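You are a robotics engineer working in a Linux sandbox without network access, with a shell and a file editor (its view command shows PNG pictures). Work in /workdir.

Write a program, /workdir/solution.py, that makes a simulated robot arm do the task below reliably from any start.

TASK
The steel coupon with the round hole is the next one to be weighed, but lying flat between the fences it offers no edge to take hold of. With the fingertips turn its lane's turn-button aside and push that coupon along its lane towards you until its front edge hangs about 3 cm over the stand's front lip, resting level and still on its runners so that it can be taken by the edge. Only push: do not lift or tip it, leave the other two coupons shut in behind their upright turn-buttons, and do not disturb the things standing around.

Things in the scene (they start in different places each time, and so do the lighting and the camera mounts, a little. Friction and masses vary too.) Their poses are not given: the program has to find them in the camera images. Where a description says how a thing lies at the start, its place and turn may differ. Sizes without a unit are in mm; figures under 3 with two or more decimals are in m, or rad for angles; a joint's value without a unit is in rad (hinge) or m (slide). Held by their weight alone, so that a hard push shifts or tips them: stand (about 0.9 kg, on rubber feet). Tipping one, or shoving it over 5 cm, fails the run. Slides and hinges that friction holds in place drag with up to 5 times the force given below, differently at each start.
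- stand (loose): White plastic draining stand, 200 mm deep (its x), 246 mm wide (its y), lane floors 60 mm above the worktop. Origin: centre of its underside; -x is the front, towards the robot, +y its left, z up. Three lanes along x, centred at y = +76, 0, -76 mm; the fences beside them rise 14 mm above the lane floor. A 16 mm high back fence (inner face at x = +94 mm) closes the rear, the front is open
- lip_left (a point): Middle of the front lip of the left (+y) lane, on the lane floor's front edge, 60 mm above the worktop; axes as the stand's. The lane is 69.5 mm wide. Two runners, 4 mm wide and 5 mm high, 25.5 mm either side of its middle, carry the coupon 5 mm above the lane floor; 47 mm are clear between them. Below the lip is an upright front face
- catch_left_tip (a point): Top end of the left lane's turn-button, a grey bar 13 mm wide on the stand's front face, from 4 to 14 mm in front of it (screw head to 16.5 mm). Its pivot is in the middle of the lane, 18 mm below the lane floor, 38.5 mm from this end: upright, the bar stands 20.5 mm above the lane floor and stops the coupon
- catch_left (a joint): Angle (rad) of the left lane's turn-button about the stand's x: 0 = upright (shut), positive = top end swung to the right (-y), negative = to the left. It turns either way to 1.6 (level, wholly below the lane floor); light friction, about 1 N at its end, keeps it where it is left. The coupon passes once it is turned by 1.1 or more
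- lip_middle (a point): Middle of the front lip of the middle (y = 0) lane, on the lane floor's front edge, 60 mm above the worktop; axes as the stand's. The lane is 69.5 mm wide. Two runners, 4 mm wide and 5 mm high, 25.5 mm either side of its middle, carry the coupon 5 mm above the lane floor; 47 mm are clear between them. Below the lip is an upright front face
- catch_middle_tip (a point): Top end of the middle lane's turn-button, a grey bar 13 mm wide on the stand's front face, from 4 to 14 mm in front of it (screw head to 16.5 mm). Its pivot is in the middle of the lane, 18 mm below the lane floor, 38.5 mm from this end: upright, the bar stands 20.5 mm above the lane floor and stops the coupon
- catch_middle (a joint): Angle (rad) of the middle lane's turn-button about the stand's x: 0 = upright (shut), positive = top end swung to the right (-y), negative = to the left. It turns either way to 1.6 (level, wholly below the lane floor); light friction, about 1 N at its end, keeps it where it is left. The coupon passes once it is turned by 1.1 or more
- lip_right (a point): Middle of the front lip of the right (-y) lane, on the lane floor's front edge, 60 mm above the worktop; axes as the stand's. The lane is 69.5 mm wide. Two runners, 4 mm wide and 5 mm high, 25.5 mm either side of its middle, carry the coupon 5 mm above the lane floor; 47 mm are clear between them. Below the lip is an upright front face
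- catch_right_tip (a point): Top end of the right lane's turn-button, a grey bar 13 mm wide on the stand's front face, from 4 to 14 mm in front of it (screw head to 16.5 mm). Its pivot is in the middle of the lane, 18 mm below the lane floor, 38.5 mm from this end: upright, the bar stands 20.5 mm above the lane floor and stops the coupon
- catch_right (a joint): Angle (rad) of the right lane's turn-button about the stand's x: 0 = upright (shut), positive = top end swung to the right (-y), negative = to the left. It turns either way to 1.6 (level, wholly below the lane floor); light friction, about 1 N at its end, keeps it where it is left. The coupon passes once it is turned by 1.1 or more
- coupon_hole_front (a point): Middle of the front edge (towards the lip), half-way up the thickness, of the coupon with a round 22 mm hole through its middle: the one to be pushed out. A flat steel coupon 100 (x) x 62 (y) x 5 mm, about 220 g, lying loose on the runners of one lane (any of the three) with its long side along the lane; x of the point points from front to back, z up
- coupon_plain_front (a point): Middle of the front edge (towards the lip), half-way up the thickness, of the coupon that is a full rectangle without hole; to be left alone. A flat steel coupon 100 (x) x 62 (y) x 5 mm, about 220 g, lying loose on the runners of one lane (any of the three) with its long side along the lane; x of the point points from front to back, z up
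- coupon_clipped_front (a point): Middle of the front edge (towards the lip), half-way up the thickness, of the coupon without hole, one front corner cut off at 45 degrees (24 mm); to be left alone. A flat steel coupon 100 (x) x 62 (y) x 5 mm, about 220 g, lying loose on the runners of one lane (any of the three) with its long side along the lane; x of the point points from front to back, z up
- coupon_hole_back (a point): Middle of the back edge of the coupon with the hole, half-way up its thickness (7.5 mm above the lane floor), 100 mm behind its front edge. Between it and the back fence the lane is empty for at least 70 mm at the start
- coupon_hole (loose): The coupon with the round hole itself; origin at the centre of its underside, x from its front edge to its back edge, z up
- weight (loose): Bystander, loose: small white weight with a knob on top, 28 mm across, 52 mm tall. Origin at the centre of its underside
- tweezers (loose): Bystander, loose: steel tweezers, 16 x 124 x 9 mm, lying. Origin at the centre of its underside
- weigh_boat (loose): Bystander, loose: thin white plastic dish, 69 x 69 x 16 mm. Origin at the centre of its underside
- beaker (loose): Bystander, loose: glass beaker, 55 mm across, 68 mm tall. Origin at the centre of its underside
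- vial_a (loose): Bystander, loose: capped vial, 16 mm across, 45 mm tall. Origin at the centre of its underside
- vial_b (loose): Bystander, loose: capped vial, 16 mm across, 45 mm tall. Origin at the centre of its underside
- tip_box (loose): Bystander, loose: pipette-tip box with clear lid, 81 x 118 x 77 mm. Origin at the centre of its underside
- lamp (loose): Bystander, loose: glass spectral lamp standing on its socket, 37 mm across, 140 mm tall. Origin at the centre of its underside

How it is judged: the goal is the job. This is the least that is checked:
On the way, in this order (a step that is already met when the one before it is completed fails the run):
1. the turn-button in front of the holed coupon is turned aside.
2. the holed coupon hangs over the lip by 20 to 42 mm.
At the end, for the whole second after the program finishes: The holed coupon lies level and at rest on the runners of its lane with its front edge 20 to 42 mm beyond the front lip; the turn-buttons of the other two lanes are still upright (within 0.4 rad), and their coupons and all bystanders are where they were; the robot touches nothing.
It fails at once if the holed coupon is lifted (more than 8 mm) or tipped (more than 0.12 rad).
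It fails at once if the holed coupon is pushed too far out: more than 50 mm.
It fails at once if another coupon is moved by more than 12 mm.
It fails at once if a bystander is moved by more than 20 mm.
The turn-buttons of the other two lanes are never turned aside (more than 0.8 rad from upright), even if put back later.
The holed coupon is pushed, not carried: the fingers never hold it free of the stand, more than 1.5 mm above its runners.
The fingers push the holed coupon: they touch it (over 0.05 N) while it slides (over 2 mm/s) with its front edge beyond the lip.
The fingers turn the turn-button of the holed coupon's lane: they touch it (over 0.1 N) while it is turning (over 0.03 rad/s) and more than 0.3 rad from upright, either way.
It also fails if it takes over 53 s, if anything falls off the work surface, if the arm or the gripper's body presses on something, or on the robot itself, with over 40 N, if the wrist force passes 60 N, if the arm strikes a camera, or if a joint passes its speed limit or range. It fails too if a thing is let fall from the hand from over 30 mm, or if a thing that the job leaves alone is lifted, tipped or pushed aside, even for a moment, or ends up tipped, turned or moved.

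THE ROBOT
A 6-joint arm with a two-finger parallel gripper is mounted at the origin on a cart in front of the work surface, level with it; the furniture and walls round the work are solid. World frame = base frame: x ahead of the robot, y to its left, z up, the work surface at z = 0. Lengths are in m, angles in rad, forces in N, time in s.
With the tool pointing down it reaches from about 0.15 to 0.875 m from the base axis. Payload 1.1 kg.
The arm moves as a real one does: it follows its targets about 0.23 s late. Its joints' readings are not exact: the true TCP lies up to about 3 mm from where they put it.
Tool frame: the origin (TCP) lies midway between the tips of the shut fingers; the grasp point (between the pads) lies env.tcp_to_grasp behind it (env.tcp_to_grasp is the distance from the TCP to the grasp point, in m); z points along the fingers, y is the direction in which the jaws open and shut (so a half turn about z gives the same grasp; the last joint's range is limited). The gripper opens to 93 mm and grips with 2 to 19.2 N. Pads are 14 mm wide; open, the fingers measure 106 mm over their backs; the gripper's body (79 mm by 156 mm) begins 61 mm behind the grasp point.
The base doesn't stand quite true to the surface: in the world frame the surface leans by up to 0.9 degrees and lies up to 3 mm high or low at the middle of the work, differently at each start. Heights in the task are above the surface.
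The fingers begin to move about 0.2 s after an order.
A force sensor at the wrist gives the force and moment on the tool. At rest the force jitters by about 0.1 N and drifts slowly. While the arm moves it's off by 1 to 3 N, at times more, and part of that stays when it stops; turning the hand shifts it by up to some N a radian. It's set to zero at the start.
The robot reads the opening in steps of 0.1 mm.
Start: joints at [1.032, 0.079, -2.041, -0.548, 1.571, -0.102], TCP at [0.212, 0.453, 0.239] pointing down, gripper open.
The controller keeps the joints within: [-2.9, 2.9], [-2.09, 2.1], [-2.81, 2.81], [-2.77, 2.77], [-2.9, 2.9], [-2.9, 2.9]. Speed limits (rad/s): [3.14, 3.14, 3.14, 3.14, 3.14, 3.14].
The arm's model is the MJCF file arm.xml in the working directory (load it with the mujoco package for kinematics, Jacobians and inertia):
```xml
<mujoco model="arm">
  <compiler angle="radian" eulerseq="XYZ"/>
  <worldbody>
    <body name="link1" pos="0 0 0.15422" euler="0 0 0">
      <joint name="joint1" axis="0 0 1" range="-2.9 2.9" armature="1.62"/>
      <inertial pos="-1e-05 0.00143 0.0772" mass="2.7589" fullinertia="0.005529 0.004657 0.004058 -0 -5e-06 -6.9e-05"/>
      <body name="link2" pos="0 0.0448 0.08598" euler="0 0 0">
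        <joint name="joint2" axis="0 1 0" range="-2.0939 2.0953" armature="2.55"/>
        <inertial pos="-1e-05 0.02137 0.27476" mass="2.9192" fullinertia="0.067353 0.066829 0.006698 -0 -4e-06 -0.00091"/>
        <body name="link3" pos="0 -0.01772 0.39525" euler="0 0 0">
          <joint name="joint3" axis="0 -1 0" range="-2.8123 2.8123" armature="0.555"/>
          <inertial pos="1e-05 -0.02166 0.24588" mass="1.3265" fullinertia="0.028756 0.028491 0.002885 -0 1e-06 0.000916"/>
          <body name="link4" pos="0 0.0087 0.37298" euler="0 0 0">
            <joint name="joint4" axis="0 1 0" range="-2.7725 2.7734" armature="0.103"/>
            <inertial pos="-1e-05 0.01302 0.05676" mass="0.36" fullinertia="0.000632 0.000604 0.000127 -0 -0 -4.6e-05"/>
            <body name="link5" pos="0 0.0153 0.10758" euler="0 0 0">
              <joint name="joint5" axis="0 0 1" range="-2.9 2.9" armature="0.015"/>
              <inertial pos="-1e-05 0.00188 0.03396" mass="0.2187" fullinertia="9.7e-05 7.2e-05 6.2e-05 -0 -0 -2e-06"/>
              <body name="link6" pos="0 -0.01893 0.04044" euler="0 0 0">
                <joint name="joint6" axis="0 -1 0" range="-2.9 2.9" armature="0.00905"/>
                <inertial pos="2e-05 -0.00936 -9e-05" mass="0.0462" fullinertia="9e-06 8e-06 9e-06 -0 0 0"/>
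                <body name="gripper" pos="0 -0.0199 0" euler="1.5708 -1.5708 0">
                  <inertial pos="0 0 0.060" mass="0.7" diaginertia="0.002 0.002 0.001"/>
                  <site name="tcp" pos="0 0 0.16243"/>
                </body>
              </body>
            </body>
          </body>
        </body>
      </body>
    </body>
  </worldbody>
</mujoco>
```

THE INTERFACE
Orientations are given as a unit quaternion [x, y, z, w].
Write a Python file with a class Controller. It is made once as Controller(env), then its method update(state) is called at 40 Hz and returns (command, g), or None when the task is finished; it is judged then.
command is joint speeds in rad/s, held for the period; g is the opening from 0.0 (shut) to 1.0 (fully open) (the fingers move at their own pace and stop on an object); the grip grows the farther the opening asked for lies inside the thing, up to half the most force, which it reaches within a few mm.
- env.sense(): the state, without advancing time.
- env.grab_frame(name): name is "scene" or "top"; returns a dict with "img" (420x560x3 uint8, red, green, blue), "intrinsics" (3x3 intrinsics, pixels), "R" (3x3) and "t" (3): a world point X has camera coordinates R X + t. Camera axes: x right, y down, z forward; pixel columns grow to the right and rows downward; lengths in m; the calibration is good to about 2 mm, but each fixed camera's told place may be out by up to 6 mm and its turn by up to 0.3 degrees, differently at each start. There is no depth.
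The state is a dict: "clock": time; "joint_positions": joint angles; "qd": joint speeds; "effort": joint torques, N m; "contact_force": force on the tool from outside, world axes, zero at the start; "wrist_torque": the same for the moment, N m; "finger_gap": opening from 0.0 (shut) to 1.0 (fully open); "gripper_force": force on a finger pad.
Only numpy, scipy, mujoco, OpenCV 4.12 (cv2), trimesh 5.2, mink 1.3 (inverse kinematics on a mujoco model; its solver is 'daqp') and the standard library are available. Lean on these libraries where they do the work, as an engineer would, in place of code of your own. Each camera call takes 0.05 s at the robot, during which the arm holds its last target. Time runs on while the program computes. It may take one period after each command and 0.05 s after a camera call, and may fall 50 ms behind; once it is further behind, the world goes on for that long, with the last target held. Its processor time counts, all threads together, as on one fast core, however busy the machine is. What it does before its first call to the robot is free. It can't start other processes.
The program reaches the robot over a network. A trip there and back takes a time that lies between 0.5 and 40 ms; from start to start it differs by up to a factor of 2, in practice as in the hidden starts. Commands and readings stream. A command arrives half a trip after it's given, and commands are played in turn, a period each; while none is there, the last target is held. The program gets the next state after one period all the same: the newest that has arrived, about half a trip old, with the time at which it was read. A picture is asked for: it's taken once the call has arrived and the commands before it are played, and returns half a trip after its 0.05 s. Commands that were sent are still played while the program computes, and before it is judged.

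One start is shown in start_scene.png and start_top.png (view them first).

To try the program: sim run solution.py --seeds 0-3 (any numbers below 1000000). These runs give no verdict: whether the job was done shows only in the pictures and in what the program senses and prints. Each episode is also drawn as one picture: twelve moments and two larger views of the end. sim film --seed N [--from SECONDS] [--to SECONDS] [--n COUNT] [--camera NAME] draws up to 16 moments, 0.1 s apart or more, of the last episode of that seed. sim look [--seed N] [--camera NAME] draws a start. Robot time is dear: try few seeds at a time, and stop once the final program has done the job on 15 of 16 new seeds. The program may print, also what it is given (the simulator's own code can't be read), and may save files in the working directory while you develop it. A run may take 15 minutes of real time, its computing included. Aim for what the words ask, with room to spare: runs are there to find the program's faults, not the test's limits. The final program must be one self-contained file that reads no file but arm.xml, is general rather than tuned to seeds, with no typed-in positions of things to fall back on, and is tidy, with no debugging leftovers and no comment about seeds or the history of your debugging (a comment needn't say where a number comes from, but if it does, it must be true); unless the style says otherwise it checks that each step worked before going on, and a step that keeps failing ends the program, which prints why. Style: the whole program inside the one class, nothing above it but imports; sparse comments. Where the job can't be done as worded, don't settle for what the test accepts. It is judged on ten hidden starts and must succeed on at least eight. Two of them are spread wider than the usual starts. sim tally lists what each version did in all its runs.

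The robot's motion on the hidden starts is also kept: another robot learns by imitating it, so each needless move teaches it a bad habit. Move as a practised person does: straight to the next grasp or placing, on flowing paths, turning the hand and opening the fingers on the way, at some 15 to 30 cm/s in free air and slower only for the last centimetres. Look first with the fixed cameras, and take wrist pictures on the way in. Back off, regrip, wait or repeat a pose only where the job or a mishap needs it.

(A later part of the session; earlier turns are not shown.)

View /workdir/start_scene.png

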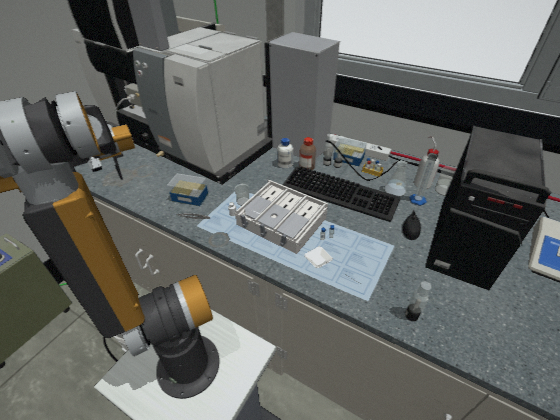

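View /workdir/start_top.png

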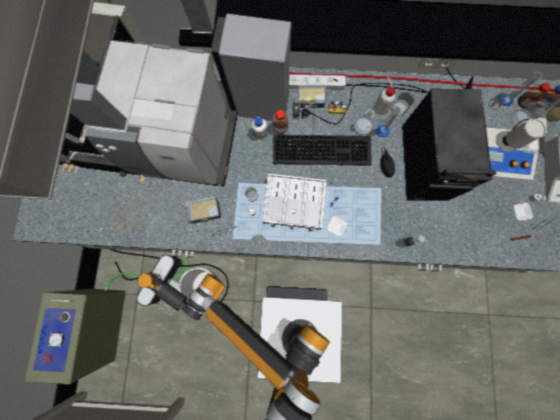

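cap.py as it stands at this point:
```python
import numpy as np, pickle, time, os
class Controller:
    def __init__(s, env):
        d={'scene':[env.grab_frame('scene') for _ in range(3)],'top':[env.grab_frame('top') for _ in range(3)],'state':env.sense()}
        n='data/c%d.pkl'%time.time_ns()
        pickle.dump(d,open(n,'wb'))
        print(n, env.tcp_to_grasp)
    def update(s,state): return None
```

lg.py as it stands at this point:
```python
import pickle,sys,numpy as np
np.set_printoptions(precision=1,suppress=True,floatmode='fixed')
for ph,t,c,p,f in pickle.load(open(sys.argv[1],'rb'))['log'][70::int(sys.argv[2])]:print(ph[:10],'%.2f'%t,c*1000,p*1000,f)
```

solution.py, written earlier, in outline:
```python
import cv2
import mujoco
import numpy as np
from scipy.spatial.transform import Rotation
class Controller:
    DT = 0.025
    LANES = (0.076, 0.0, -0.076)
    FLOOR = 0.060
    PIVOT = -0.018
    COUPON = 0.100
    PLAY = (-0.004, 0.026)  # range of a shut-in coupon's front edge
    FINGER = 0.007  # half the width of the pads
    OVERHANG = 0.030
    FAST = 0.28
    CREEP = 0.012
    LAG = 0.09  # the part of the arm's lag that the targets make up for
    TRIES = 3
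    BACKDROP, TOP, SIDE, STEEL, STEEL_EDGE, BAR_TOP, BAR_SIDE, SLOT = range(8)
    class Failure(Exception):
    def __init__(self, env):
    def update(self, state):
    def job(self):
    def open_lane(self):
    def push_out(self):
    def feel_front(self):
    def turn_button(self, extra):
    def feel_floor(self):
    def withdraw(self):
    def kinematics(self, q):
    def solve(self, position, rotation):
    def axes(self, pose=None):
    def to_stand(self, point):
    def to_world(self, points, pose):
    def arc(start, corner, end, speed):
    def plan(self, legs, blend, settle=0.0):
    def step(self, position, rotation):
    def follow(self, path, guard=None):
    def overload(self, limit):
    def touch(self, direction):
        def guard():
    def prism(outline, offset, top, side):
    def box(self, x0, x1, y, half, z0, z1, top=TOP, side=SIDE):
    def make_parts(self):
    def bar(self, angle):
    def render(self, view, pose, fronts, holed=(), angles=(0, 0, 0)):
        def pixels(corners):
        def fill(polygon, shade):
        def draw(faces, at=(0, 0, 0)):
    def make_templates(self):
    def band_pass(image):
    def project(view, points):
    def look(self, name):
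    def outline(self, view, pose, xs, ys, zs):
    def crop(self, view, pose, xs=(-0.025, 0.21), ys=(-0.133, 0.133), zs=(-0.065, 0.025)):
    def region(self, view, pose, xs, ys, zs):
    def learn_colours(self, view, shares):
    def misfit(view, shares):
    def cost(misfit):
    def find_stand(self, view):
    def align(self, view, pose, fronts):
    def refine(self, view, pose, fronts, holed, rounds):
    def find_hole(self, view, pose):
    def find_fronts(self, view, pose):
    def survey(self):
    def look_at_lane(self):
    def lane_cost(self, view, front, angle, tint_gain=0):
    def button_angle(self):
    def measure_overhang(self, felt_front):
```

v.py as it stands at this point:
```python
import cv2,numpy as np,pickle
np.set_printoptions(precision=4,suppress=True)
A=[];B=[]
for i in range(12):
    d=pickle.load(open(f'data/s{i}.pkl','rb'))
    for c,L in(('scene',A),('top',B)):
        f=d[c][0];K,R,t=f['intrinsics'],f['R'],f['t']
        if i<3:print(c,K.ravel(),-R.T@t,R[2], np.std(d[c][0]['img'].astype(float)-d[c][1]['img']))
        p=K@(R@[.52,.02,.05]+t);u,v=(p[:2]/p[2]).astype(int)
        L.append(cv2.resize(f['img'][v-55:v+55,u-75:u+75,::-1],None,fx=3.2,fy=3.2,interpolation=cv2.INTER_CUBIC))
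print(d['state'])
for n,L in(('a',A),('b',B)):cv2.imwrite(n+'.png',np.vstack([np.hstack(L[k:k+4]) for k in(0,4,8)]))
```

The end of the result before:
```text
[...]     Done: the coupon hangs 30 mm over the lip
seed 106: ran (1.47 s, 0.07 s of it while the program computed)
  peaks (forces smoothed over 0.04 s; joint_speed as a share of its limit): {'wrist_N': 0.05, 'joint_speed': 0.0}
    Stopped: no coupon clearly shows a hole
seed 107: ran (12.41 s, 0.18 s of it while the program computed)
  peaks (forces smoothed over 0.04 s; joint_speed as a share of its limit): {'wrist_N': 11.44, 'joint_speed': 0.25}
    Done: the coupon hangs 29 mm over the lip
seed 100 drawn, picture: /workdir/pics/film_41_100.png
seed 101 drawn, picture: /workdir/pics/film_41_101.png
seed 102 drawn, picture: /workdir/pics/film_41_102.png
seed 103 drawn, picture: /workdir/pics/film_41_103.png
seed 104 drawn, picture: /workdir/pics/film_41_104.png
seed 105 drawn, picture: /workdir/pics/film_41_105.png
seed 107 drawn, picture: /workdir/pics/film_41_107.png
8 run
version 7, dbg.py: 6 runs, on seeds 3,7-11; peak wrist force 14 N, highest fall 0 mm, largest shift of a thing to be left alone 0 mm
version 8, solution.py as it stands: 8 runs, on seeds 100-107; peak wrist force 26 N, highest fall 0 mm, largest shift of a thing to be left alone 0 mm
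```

```bash
cd /workdir; mkdir -p old3; mv data/r_* old3; sim run cap.py --seeds 106 >/dev/null; mv data/c*.pkl data/s12.pkl; cat solution.py tail.txt > dbg.py; sim run dbg.py --seeds 101; python lg.py data/r_*.pkl 2 | grep turn_ | cut -c11-; python - <<'E'
import pickle,sys,numpy as np,cv2
from solution import Controller
d=pickle.load(open('data/s12.pkl','rb'))
class Env:
    def sense(s):return d['state']
    def grab_frame(s,n):return d[n][0]
L={}
def prof(fr,ev,arg):
    if ev=='return' and fr.f_code.co_name in('survey','find_hole','find_stand'):L.update(fr.f_locals)
c=Controller(Env());sys.setprofile(prof)
try:c.survey()
except Exception as e:print(e)
sys.setprofile(None);print(np.round(sorted(L['matches'])[-6:],3),L['seen'],L['darkness'])
cv2.imwrite('z.png',cv2.resize(np.hstack([d[k][0]['img'][...,::-1] for k in('scene','top')]),None,fx=1.7,fy=1.7,interpolation=cv2.INTER_CUBIC))
E
```

View /workdir/z.png

```text
seed 101: ran (18.88 s, 0.17 s of it while the program computed)
  peaks (forces smoothed over 0.04 s; joint_speed as a share of its limit): {'wrist_N': 25.7, 'joint_speed': 0.23}
  printed:
    pose [ 0.449  0.004  0.06  -0.174] lane 0 [0.018 0.    0.012]
    feel_front 3.92 [ -4.  107.3  -4.6]
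    turn_button 5.2 [-8.9 72.  10.4]
    feel_floor 7.58 [137.5  76.    0.3]
    angle 0.4
    feel_front 10.45 [ -6.9 107.3  -4.5]
    feel_floor 15.05 [137.4  76.3  -0. ]
    angle 1.3
    Done: the coupon hangs 31 mm over the lip
    data/r_449_4.pkl
seed 101 drawn, picture: /workdir/pics/film_43_101.png
1 run
 3.92 [-5.9 31.5 -4.2] [-3.9 31.3 -4.6] [-4.8 -0.6  5.6]
 3.98 [-6.5 30.5 -3.0] [-3.8 31.3 -4.7] [-6.8 -0.6  6.8]
 4.03 [-7.6 28.2 -0.5] [-3.9 31.3 -4.7] [-6.3 -0.4  6.8]
 4.08 [-8.6 25.8  3.8] [-3.9 31.3 -4.6] [-4.4  0.4  4.0]
 4.12 [-8.5 24.4  9.4] [-4.2 31.0 -4.1] [ 0.6  0.5 -0.7]
 4.17 [-8.1 23.3 15.2] [-4.7 30.1 -2.7] [ 1.7 -0.1 -0.4]
 4.22 [-8.0 21.8 18.2] [-5.6 28.8 -0.4] [ 0.6  0.1 -0.7]
 4.28 [-8.0 19.8 17.3] [-6.2 27.4  3.1] [-0.0  0.2 -0.9]
 4.33 [-8.0 17.5 14.9] [-6.3 26.0  7.4] [ 0.7  1.1 -0.3]
 4.38 [-8.0 15.4 13.7] [-6.1 24.7 11.3] [ 0.6 -0.2  1.1]
 4.42 [-8.0 13.4 13.5] [-5.9 23.1 13.9] [ 1.3  0.0 -0.1]
 4.47 [-8.0 11.4 13.4] [-6.1 21.3 14.8] [ 0.7 -0.3 -0.2]
 4.53 [-8.0  9.4 13.1] [-6.5 19.3 14.8] [-0.1  0.9  0.1]
 4.58 [-8.0  7.5 12.6] [-6.9 17.2 14.4] [0.1 0.3 0.2]
 4.62 [-8.0  5.6 12.0] [-7.2 15.2 13.9] [0.8 0.0 0.4]
 4.67 [-8.0  3.7 11.4] [-7.3 13.2 13.6] [0.8 0.3 0.2]
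 4.72 [-8.0  1.8 10.6] [-7.3 12.0 13.5] [0.4 3.7 0.9]
 4.78 [-8.0 -0.0  9.8] [-7.1 10.6 13.4] [-0.4  4.5  1.9]
 4.83 [-8.0 -1.8  8.8] [-6.9  8.9 13.2] [-0.9  4.6  3.3]
 4.88 [-8.0 -3.5  7.8] [-6.8  7.1 13.0] [-1.5  4.6  4.9]
 4.92 [-8.0 -5.2  6.7] [-6.6  5.0 12.8] [-1.8  4.7  4.8]
 4.97 [-8.0 -6.8  5.6] [-6.4  3.0 12.5] [-3.2  4.0  7.7]
 5.03 [-8.0 -8.4  4.3] [-6.3  1.1 12.0] [-5.8  2.7 12.8]
 5.08 [-8.0 -9.9  3.0] [-6.1 -0.8 11.5] [-8.1  2.1 17.0]
 5.12 [ -8.0 -11.4   1.6] [-5.9 -2.9 10.8] [-9.8  0.3 18.9]
 5.17 [-5.5 -2.8 11.9] [-5.8 -5.2 10.0] [-11.9  -2.1  22.3]
 10.47 [-6.0 31.2 -3.4] [-3.8 31.3 -4.3] [-8.1 -1.5  9.2]
 10.53 [-6.9 29.5 -1.6] [-3.8 31.3 -4.3] [-6.1 -0.7  6.7]
 10.57 [-8.1 26.9  1.8] [-3.8 31.3 -4.3] [-5.8 -0.6  6.2]
 10.62 [-8.6 25.0  6.8] [-4.0 31.3 -4.1] [-0.3  1.0 -1.0]
 10.68 [-8.2 23.8 12.8] [-4.3 30.6 -3.2] [ 0.7  0.1 -1.3]
 10.72 [-7.9 22.6 17.6] [-5.1 29.5 -1.4] [ 1.2 -0.4 -0.8]
 10.78 [-7.9 20.8 18.4] [-5.9 28.0  1.6] [ 1.1 -0.3 -1.1]
 10.82 [-7.9 18.6 16.4] [-6.3 26.7  5.6] [ 1.1 -0.1 -1.0]
 10.88 [-7.9 16.4 14.4] [-6.1 25.4  9.8] [ 1.1 -0.2 -0.5]
 10.93 [-7.9 14.4 13.9] [-5.9 24.0 13.1] [0.7 0.1 0.2]
 10.97 [-7.9 12.4 13.8] [-5.9 22.3 14.8] [ 0.7  0.6 -0.2]
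 11.03 [-7.9 10.4 13.6] [-6.2 20.3 15.2] [ 1.0  0.1 -0.5]
 11.07 [-7.9  8.4 13.2] [-6.5 18.3 14.9] [ 0.5 -0.3 -0.2]
 11.12 [-7.9  6.5 12.6] [-7.0 16.2 14.4] [ 1.1 -0.9  0.5]
 11.18 [-7.9  4.6 12.0] [-7.2 14.2 14.1] [0.2 0.0 0.5]
 11.22 [-7.9  2.7 11.3] [-7.2 12.2 13.8] [ 0.2 -0.3 -0.0]
 11.28 [-7.9  0.9 10.5] [-7.1 10.2 13.5] [-0.1 -0.8  0.1]
 11.32 [-7.9 -0.9  9.6] [-7.1  8.3 13.2] [ 0.1 -0.3  0.3]
 11.38 [-7.9 -2.7  8.6] [-7.0  6.5 12.9] [0.1 0.1 1.0]
 11.43 [-7.9 -4.4  7.6] [-6.8  4.6 12.7] [0.2 0.3 0.9]
 11.47 [-7.9 -6.0  6.5] [-6.6  2.8 12.4] [0.7 0.5 1.1]
 11.53 [-7.9 -7.6  5.3] [-6.6  1.0 11.7] [0.4 0.3 0.6]
 11.57 [-7.9 -9.2  4.0] [-6.6 -0.8 10.7] [0.1 0.3 0.7]
 11.62 [ -7.9 -10.7   2.6] [-6.7 -2.5  9.5] [-0.5 -0.3  0.0]
 11.68 [ -7.9 -12.1   1.2] [-6.8 -4.2  8.3] [-0.1  0.1  0.3]
 11.72 [ -7.9 -13.5  -0.2] [-6.8 -5.8  7.0] [-0.3  0.0  2.4]
 11.78 [ -7.9 -14.8  -1.8] [-6.5 -6.6  6.3] [-3.8  2.6  8.1]
 11.82 [ -7.9 -15.8  -3.1] [-6.3 -8.0  5.3] [-3.5  1.8  8.6]
 11.88 [ -7.9 -16.5  -4.1] [-6.1 -9.6  4.2] [-3.5  0.8  8.4]
 11.93 [ -7.9 -17.0  -4.9] [ -6.0 -11.2   2.9] [-3.4  0.4  9.0]
 11.97 [ -7.9 -17.6  -5.8] [ -5.9 -12.7   1.6] [-2.9 -0.6  8.9]
 12.03 [ -7.9 -18.3  -6.9] [ -5.8 -14.1   0.3] [-2.3 -0.7  8.7]
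 12.07 [ -7.9 -18.9  -8.0] [ -5.8 -15.2  -0.8] [-2.6 -1.5  8.9]
 12.12 [ -7.9 -19.5  -9.1] [ -5.8 -16.2  -1.9] [-2.4 -1.5  8.3]
 12.18 [ -7.9 -20.1 -10.2] [ -5.8 -17.1  -3.0] [-2.0 -1.9  8.3]
 12.22 [ -7.9 -20.6 -11.3] [ -5.8 -17.9  -4.1] [-1.9 -1.9  7.7]
 12.28 [ -7.9 -20.9 -11.9] [ -5.8 -18.6  -5.2] [-1.5 -2.2  7.4]
 12.32 [ -7.9 -20.8 -11.8] [ -5.8 -19.3  -6.3] [-0.9 -2.1  7.2]
 12.38 [ -7.9 -20.6 -11.4] [ -5.8 -19.9  -7.4] [-0.5 -1.6  6.6]
 12.43 [ -7.9 -20.5 -11.2] [ -5.8 -20.4  -8.3] [-0.7 -1.4  6.0]
no coupon clearly shows a hole
[[ 0.214  0.61  -0.118  0.105]
 [ 0.224  0.614  0.154 -0.157]
 [ 0.298  0.606  0.018 -0.105]
 [ 0.344  0.602  0.014  0.052]
 [ 0.445  0.602  0.018 -0.052]
 [ 0.456  0.602  0.014  0.   ]] [ 0.51184773  0.02434635  0.06       -0.01096045] [np.float64(0.016227180527383478), np.float64(0.3014256619144603), np.float64(0.30293279022403263)]
```

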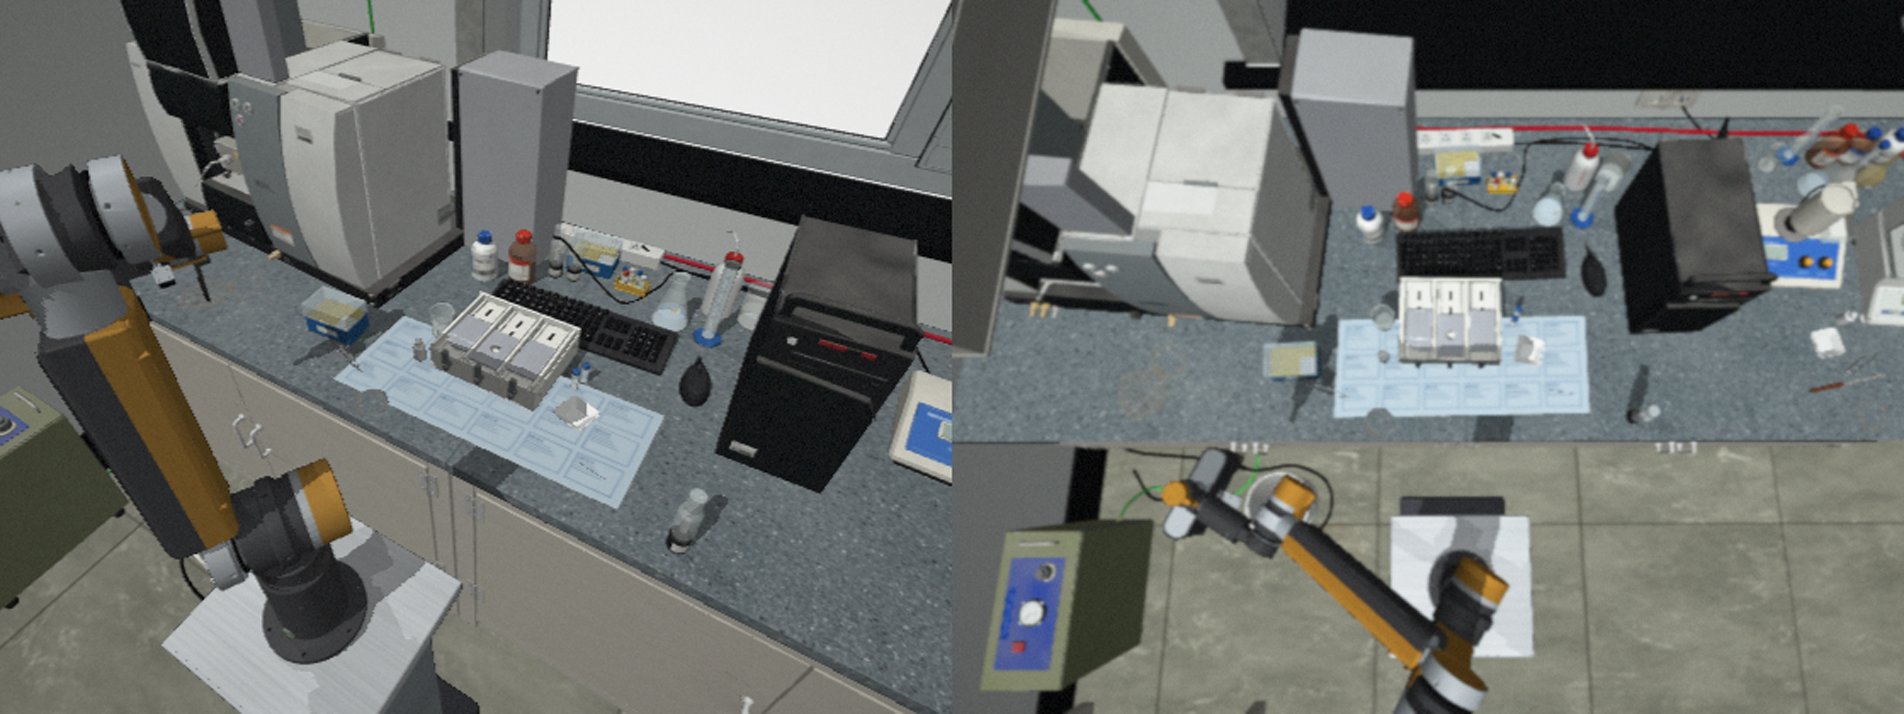

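```bash
cd /workdir; sed -i 's/range(3)/range(1)/g' cap.py; sim run cap.py --seeds 20-46 >/dev/null; i=13; for f in data/c*.pkl; do mv $f data/s$i.pkl; i=$((i+1)); done; cat > off2.py <<'E'
import pickle,sys,numpy as np,cv2
from solution import Controller
np.set_printoptions(precision=3,suppress=True,linewidth=200)
class Env:
    def sense(s):return d['state']
    def grab_frame(s,n):return d[n][0]
def prof(fr,ev,arg):
    if ev=='return' and fr.f_code.co_name in('survey','find_hole','find_stand'):L.update(fr.f_locals)
O=[]
for i in range(int(sys.argv[1]),40):
    L={};d=pickle.load(open(f'data/s{i}.pkl','rb'));c=Controller(Env());sys.setprofile(prof);m=''
    try:c.survey()
    except Exception as e:m=e
    sys.setprofile(None);print(i,'%.2f'%L['score'],L['seen'],(L.get('gap',np.zeros(4))*1000).round(),c.lane,np.round(L.get('darkness',L.get('evidence')),2),c.fronts and np.round(c.fronts,3),m)
    v=L['scene'];w,h=v['window'][2:];a=cv2.resize(v['pixels'].reshape(h,w,3)[...,::-1].astype(np.uint8),(320,260),interpolation=cv2.INTER_CUBIC);cv2.putText(a,f'{i} L{c.lane}',(5,20),0,.7,(0,0,255),2);O.append(a)
O=O[-30:]
while len(O)%6:O.append(O[0]*0)
cv2.imwrite('z.png',np.vstack([np.hstack(O[k:k+6]) for k in range(0,len(O),6)]))
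E
python off2.py 12
```

View /workdir/z.png

```text
12 0.46 [ 0.512  0.024  0.06  -0.011] [0. 0. 0. 0.] None [0.02 0.3  0.3 ] None no coupon clearly shows a hole
13 0.45 [ 0.452  0.056  0.06  -0.078] [-6. -4.  0.  2.] 2 [0.02 0.02 0.42] [0.004 0.016 0.008] 
14 0.50 [ 0.452  0.009  0.06  -0.059] [-3. -6.  0. -3.] 0 [0.39 0.02 0.03] [0.004 0.01  0.002] 
15 0.60 [ 0.512  0.025  0.06  -0.163] [-5. -1.  0.  0.] 2 [0.02 0.02 0.67] [0.012 0.018 0.02 ] 
16 0.61 [ 0.448 -0.038  0.06   0.059] [10. -0.  0. -2.] 1 [0.02 0.38 0.01] [0.012 0.004 0.012] 
17 0.60 [ 0.47  -0.014  0.06  -0.048] [  4.   0.   0. -11.] 1 [0.03 0.47 0.02] [0.014 0.018 0.018] 
18 0.52 [ 0.46  -0.123  0.06  -0.059] [3. 7. 0. 9.] 1 [0.03 0.55 0.01] [0.004 0.006 0.01 ] 
19 0.55 [ 0.48  -0.136  0.06   0.004] [ 2.  8.  0. -6.] 0 [0.67 0.01 0.02] [0.012 0.014 0.018] 
20 0.60 [ 0.483  0.068  0.06  -0.068] [ 4. -6.  0.  2.] 0 [0.56 0.02 0.02] [0.018 0.004 0.016] 
21 0.60 [ 0.48  -0.059  0.06  -0.115] [-14.   6.   0.  -1.] 0 [0.48 0.03 0.03] [0.01  0.    0.014] 
22 0.55 [0.44  0.068 0.06  0.06 ] [-8. -2.  0. -1.] 2 [0.02 0.02 0.54] [0.004 0.016 0.01 ] 
23 0.47 [ 0.448 -0.17   0.06   0.191] [  5.   1.   0. -10.] 0 [0.61 0.02 0.03] [0.016 0.016 0.004] 
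24 0.61 [ 0.471 -0.087  0.06  -0.146] [ 6.  4.  0. -4.] 0 [0.42 0.02 0.02] [0.004 0.004 0.016] 
25 0.67 [ 0.45   0.008  0.06  -0.119] [ 6. 11.  0. -7.] 0 [0.5  0.02 0.02] [0.008 0.006 0.01 ] 
26 0.59 [ 0.451 -0.124  0.06   0.177] [0. 9. 0. 2.] 0 [0.42 0.02 0.02] [0.004 0.016 0.02 ] 
27 0.62 [ 0.478  0.109  0.06  -0.021] [3. 6. 0. 8.] 0 [0.29 0.02 0.02] [0.004 0.016 0.01 ] 
28 0.63 [ 0.432 -0.099  0.06  -0.048] [-1. -6.  0. -3.] 1 [0.02 0.54 0.03] [0.006 0.014 0.004] 
29 0.66 [ 0.456 -0.108  0.06  -0.043] [-8. -6.  0.  6.] 2 [0.01 0.02 0.64] [0.014 0.006 0.014] 
30 0.54 [0.517 0.017 0.06  0.151] [-8. -0.  0. -1.] 0 [0.46 0.02 0.02] [0.014 0.016 0.   ] 
31 0.64 [ 0.47  -0.118  0.06  -0.193] [ 4.  3.  0. -3.] 1 [0.03 0.49 0.02] [0.018 0.018 0.014] 
32 0.67 [ 0.447  0.037  0.06  -0.15 ] [ 6. 11.  0. -5.] 2 [0.01 0.01 0.55] [0.006 0.012 0.018] 
33 0.59 [0.514 0.014 0.06  0.131] [-9.  1.  0.  1.] 2 [0.02 0.02 0.51] [0.016 0.008 0.008] 
34 0.61 [0.463 0.002 0.06  0.045] [-17. -16.   0.   2.] 1 [0.02 0.45 0.02] [0.008 0.006 0.014] 
35 0.63 [ 0.491 -0.015  0.06   0.08 ] [  1.  -0.   0. -12.] 0 [0.47 0.01 0.02] [0.004 0.004 0.014] 
36 0.59 [ 0.47  -0.002  0.06   0.033] [-9. -6.  0.  1.] 2 [0.03 0.03 0.48] [0.014 0.002 0.01 ] 
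37 0.52 [ 0.457 -0.012  0.06  -0.044] [-4.  0.  0. -9.] 1 [0.01 0.73 0.02] [0.006 0.012 0.012] 
38 0.49 [ 0.491 -0.118  0.06   0.046] [ 10. -12.   0.  -3.] 1 [0.02 0.4  0.03] [0.01  0.004 0.016] 
39 0.63 [ 0.442  0.029  0.06  -0.012] [8. 2. 0. 5.] 2 [0.02 0.02 0.41] [0.006 0.018 0.01 ]
```

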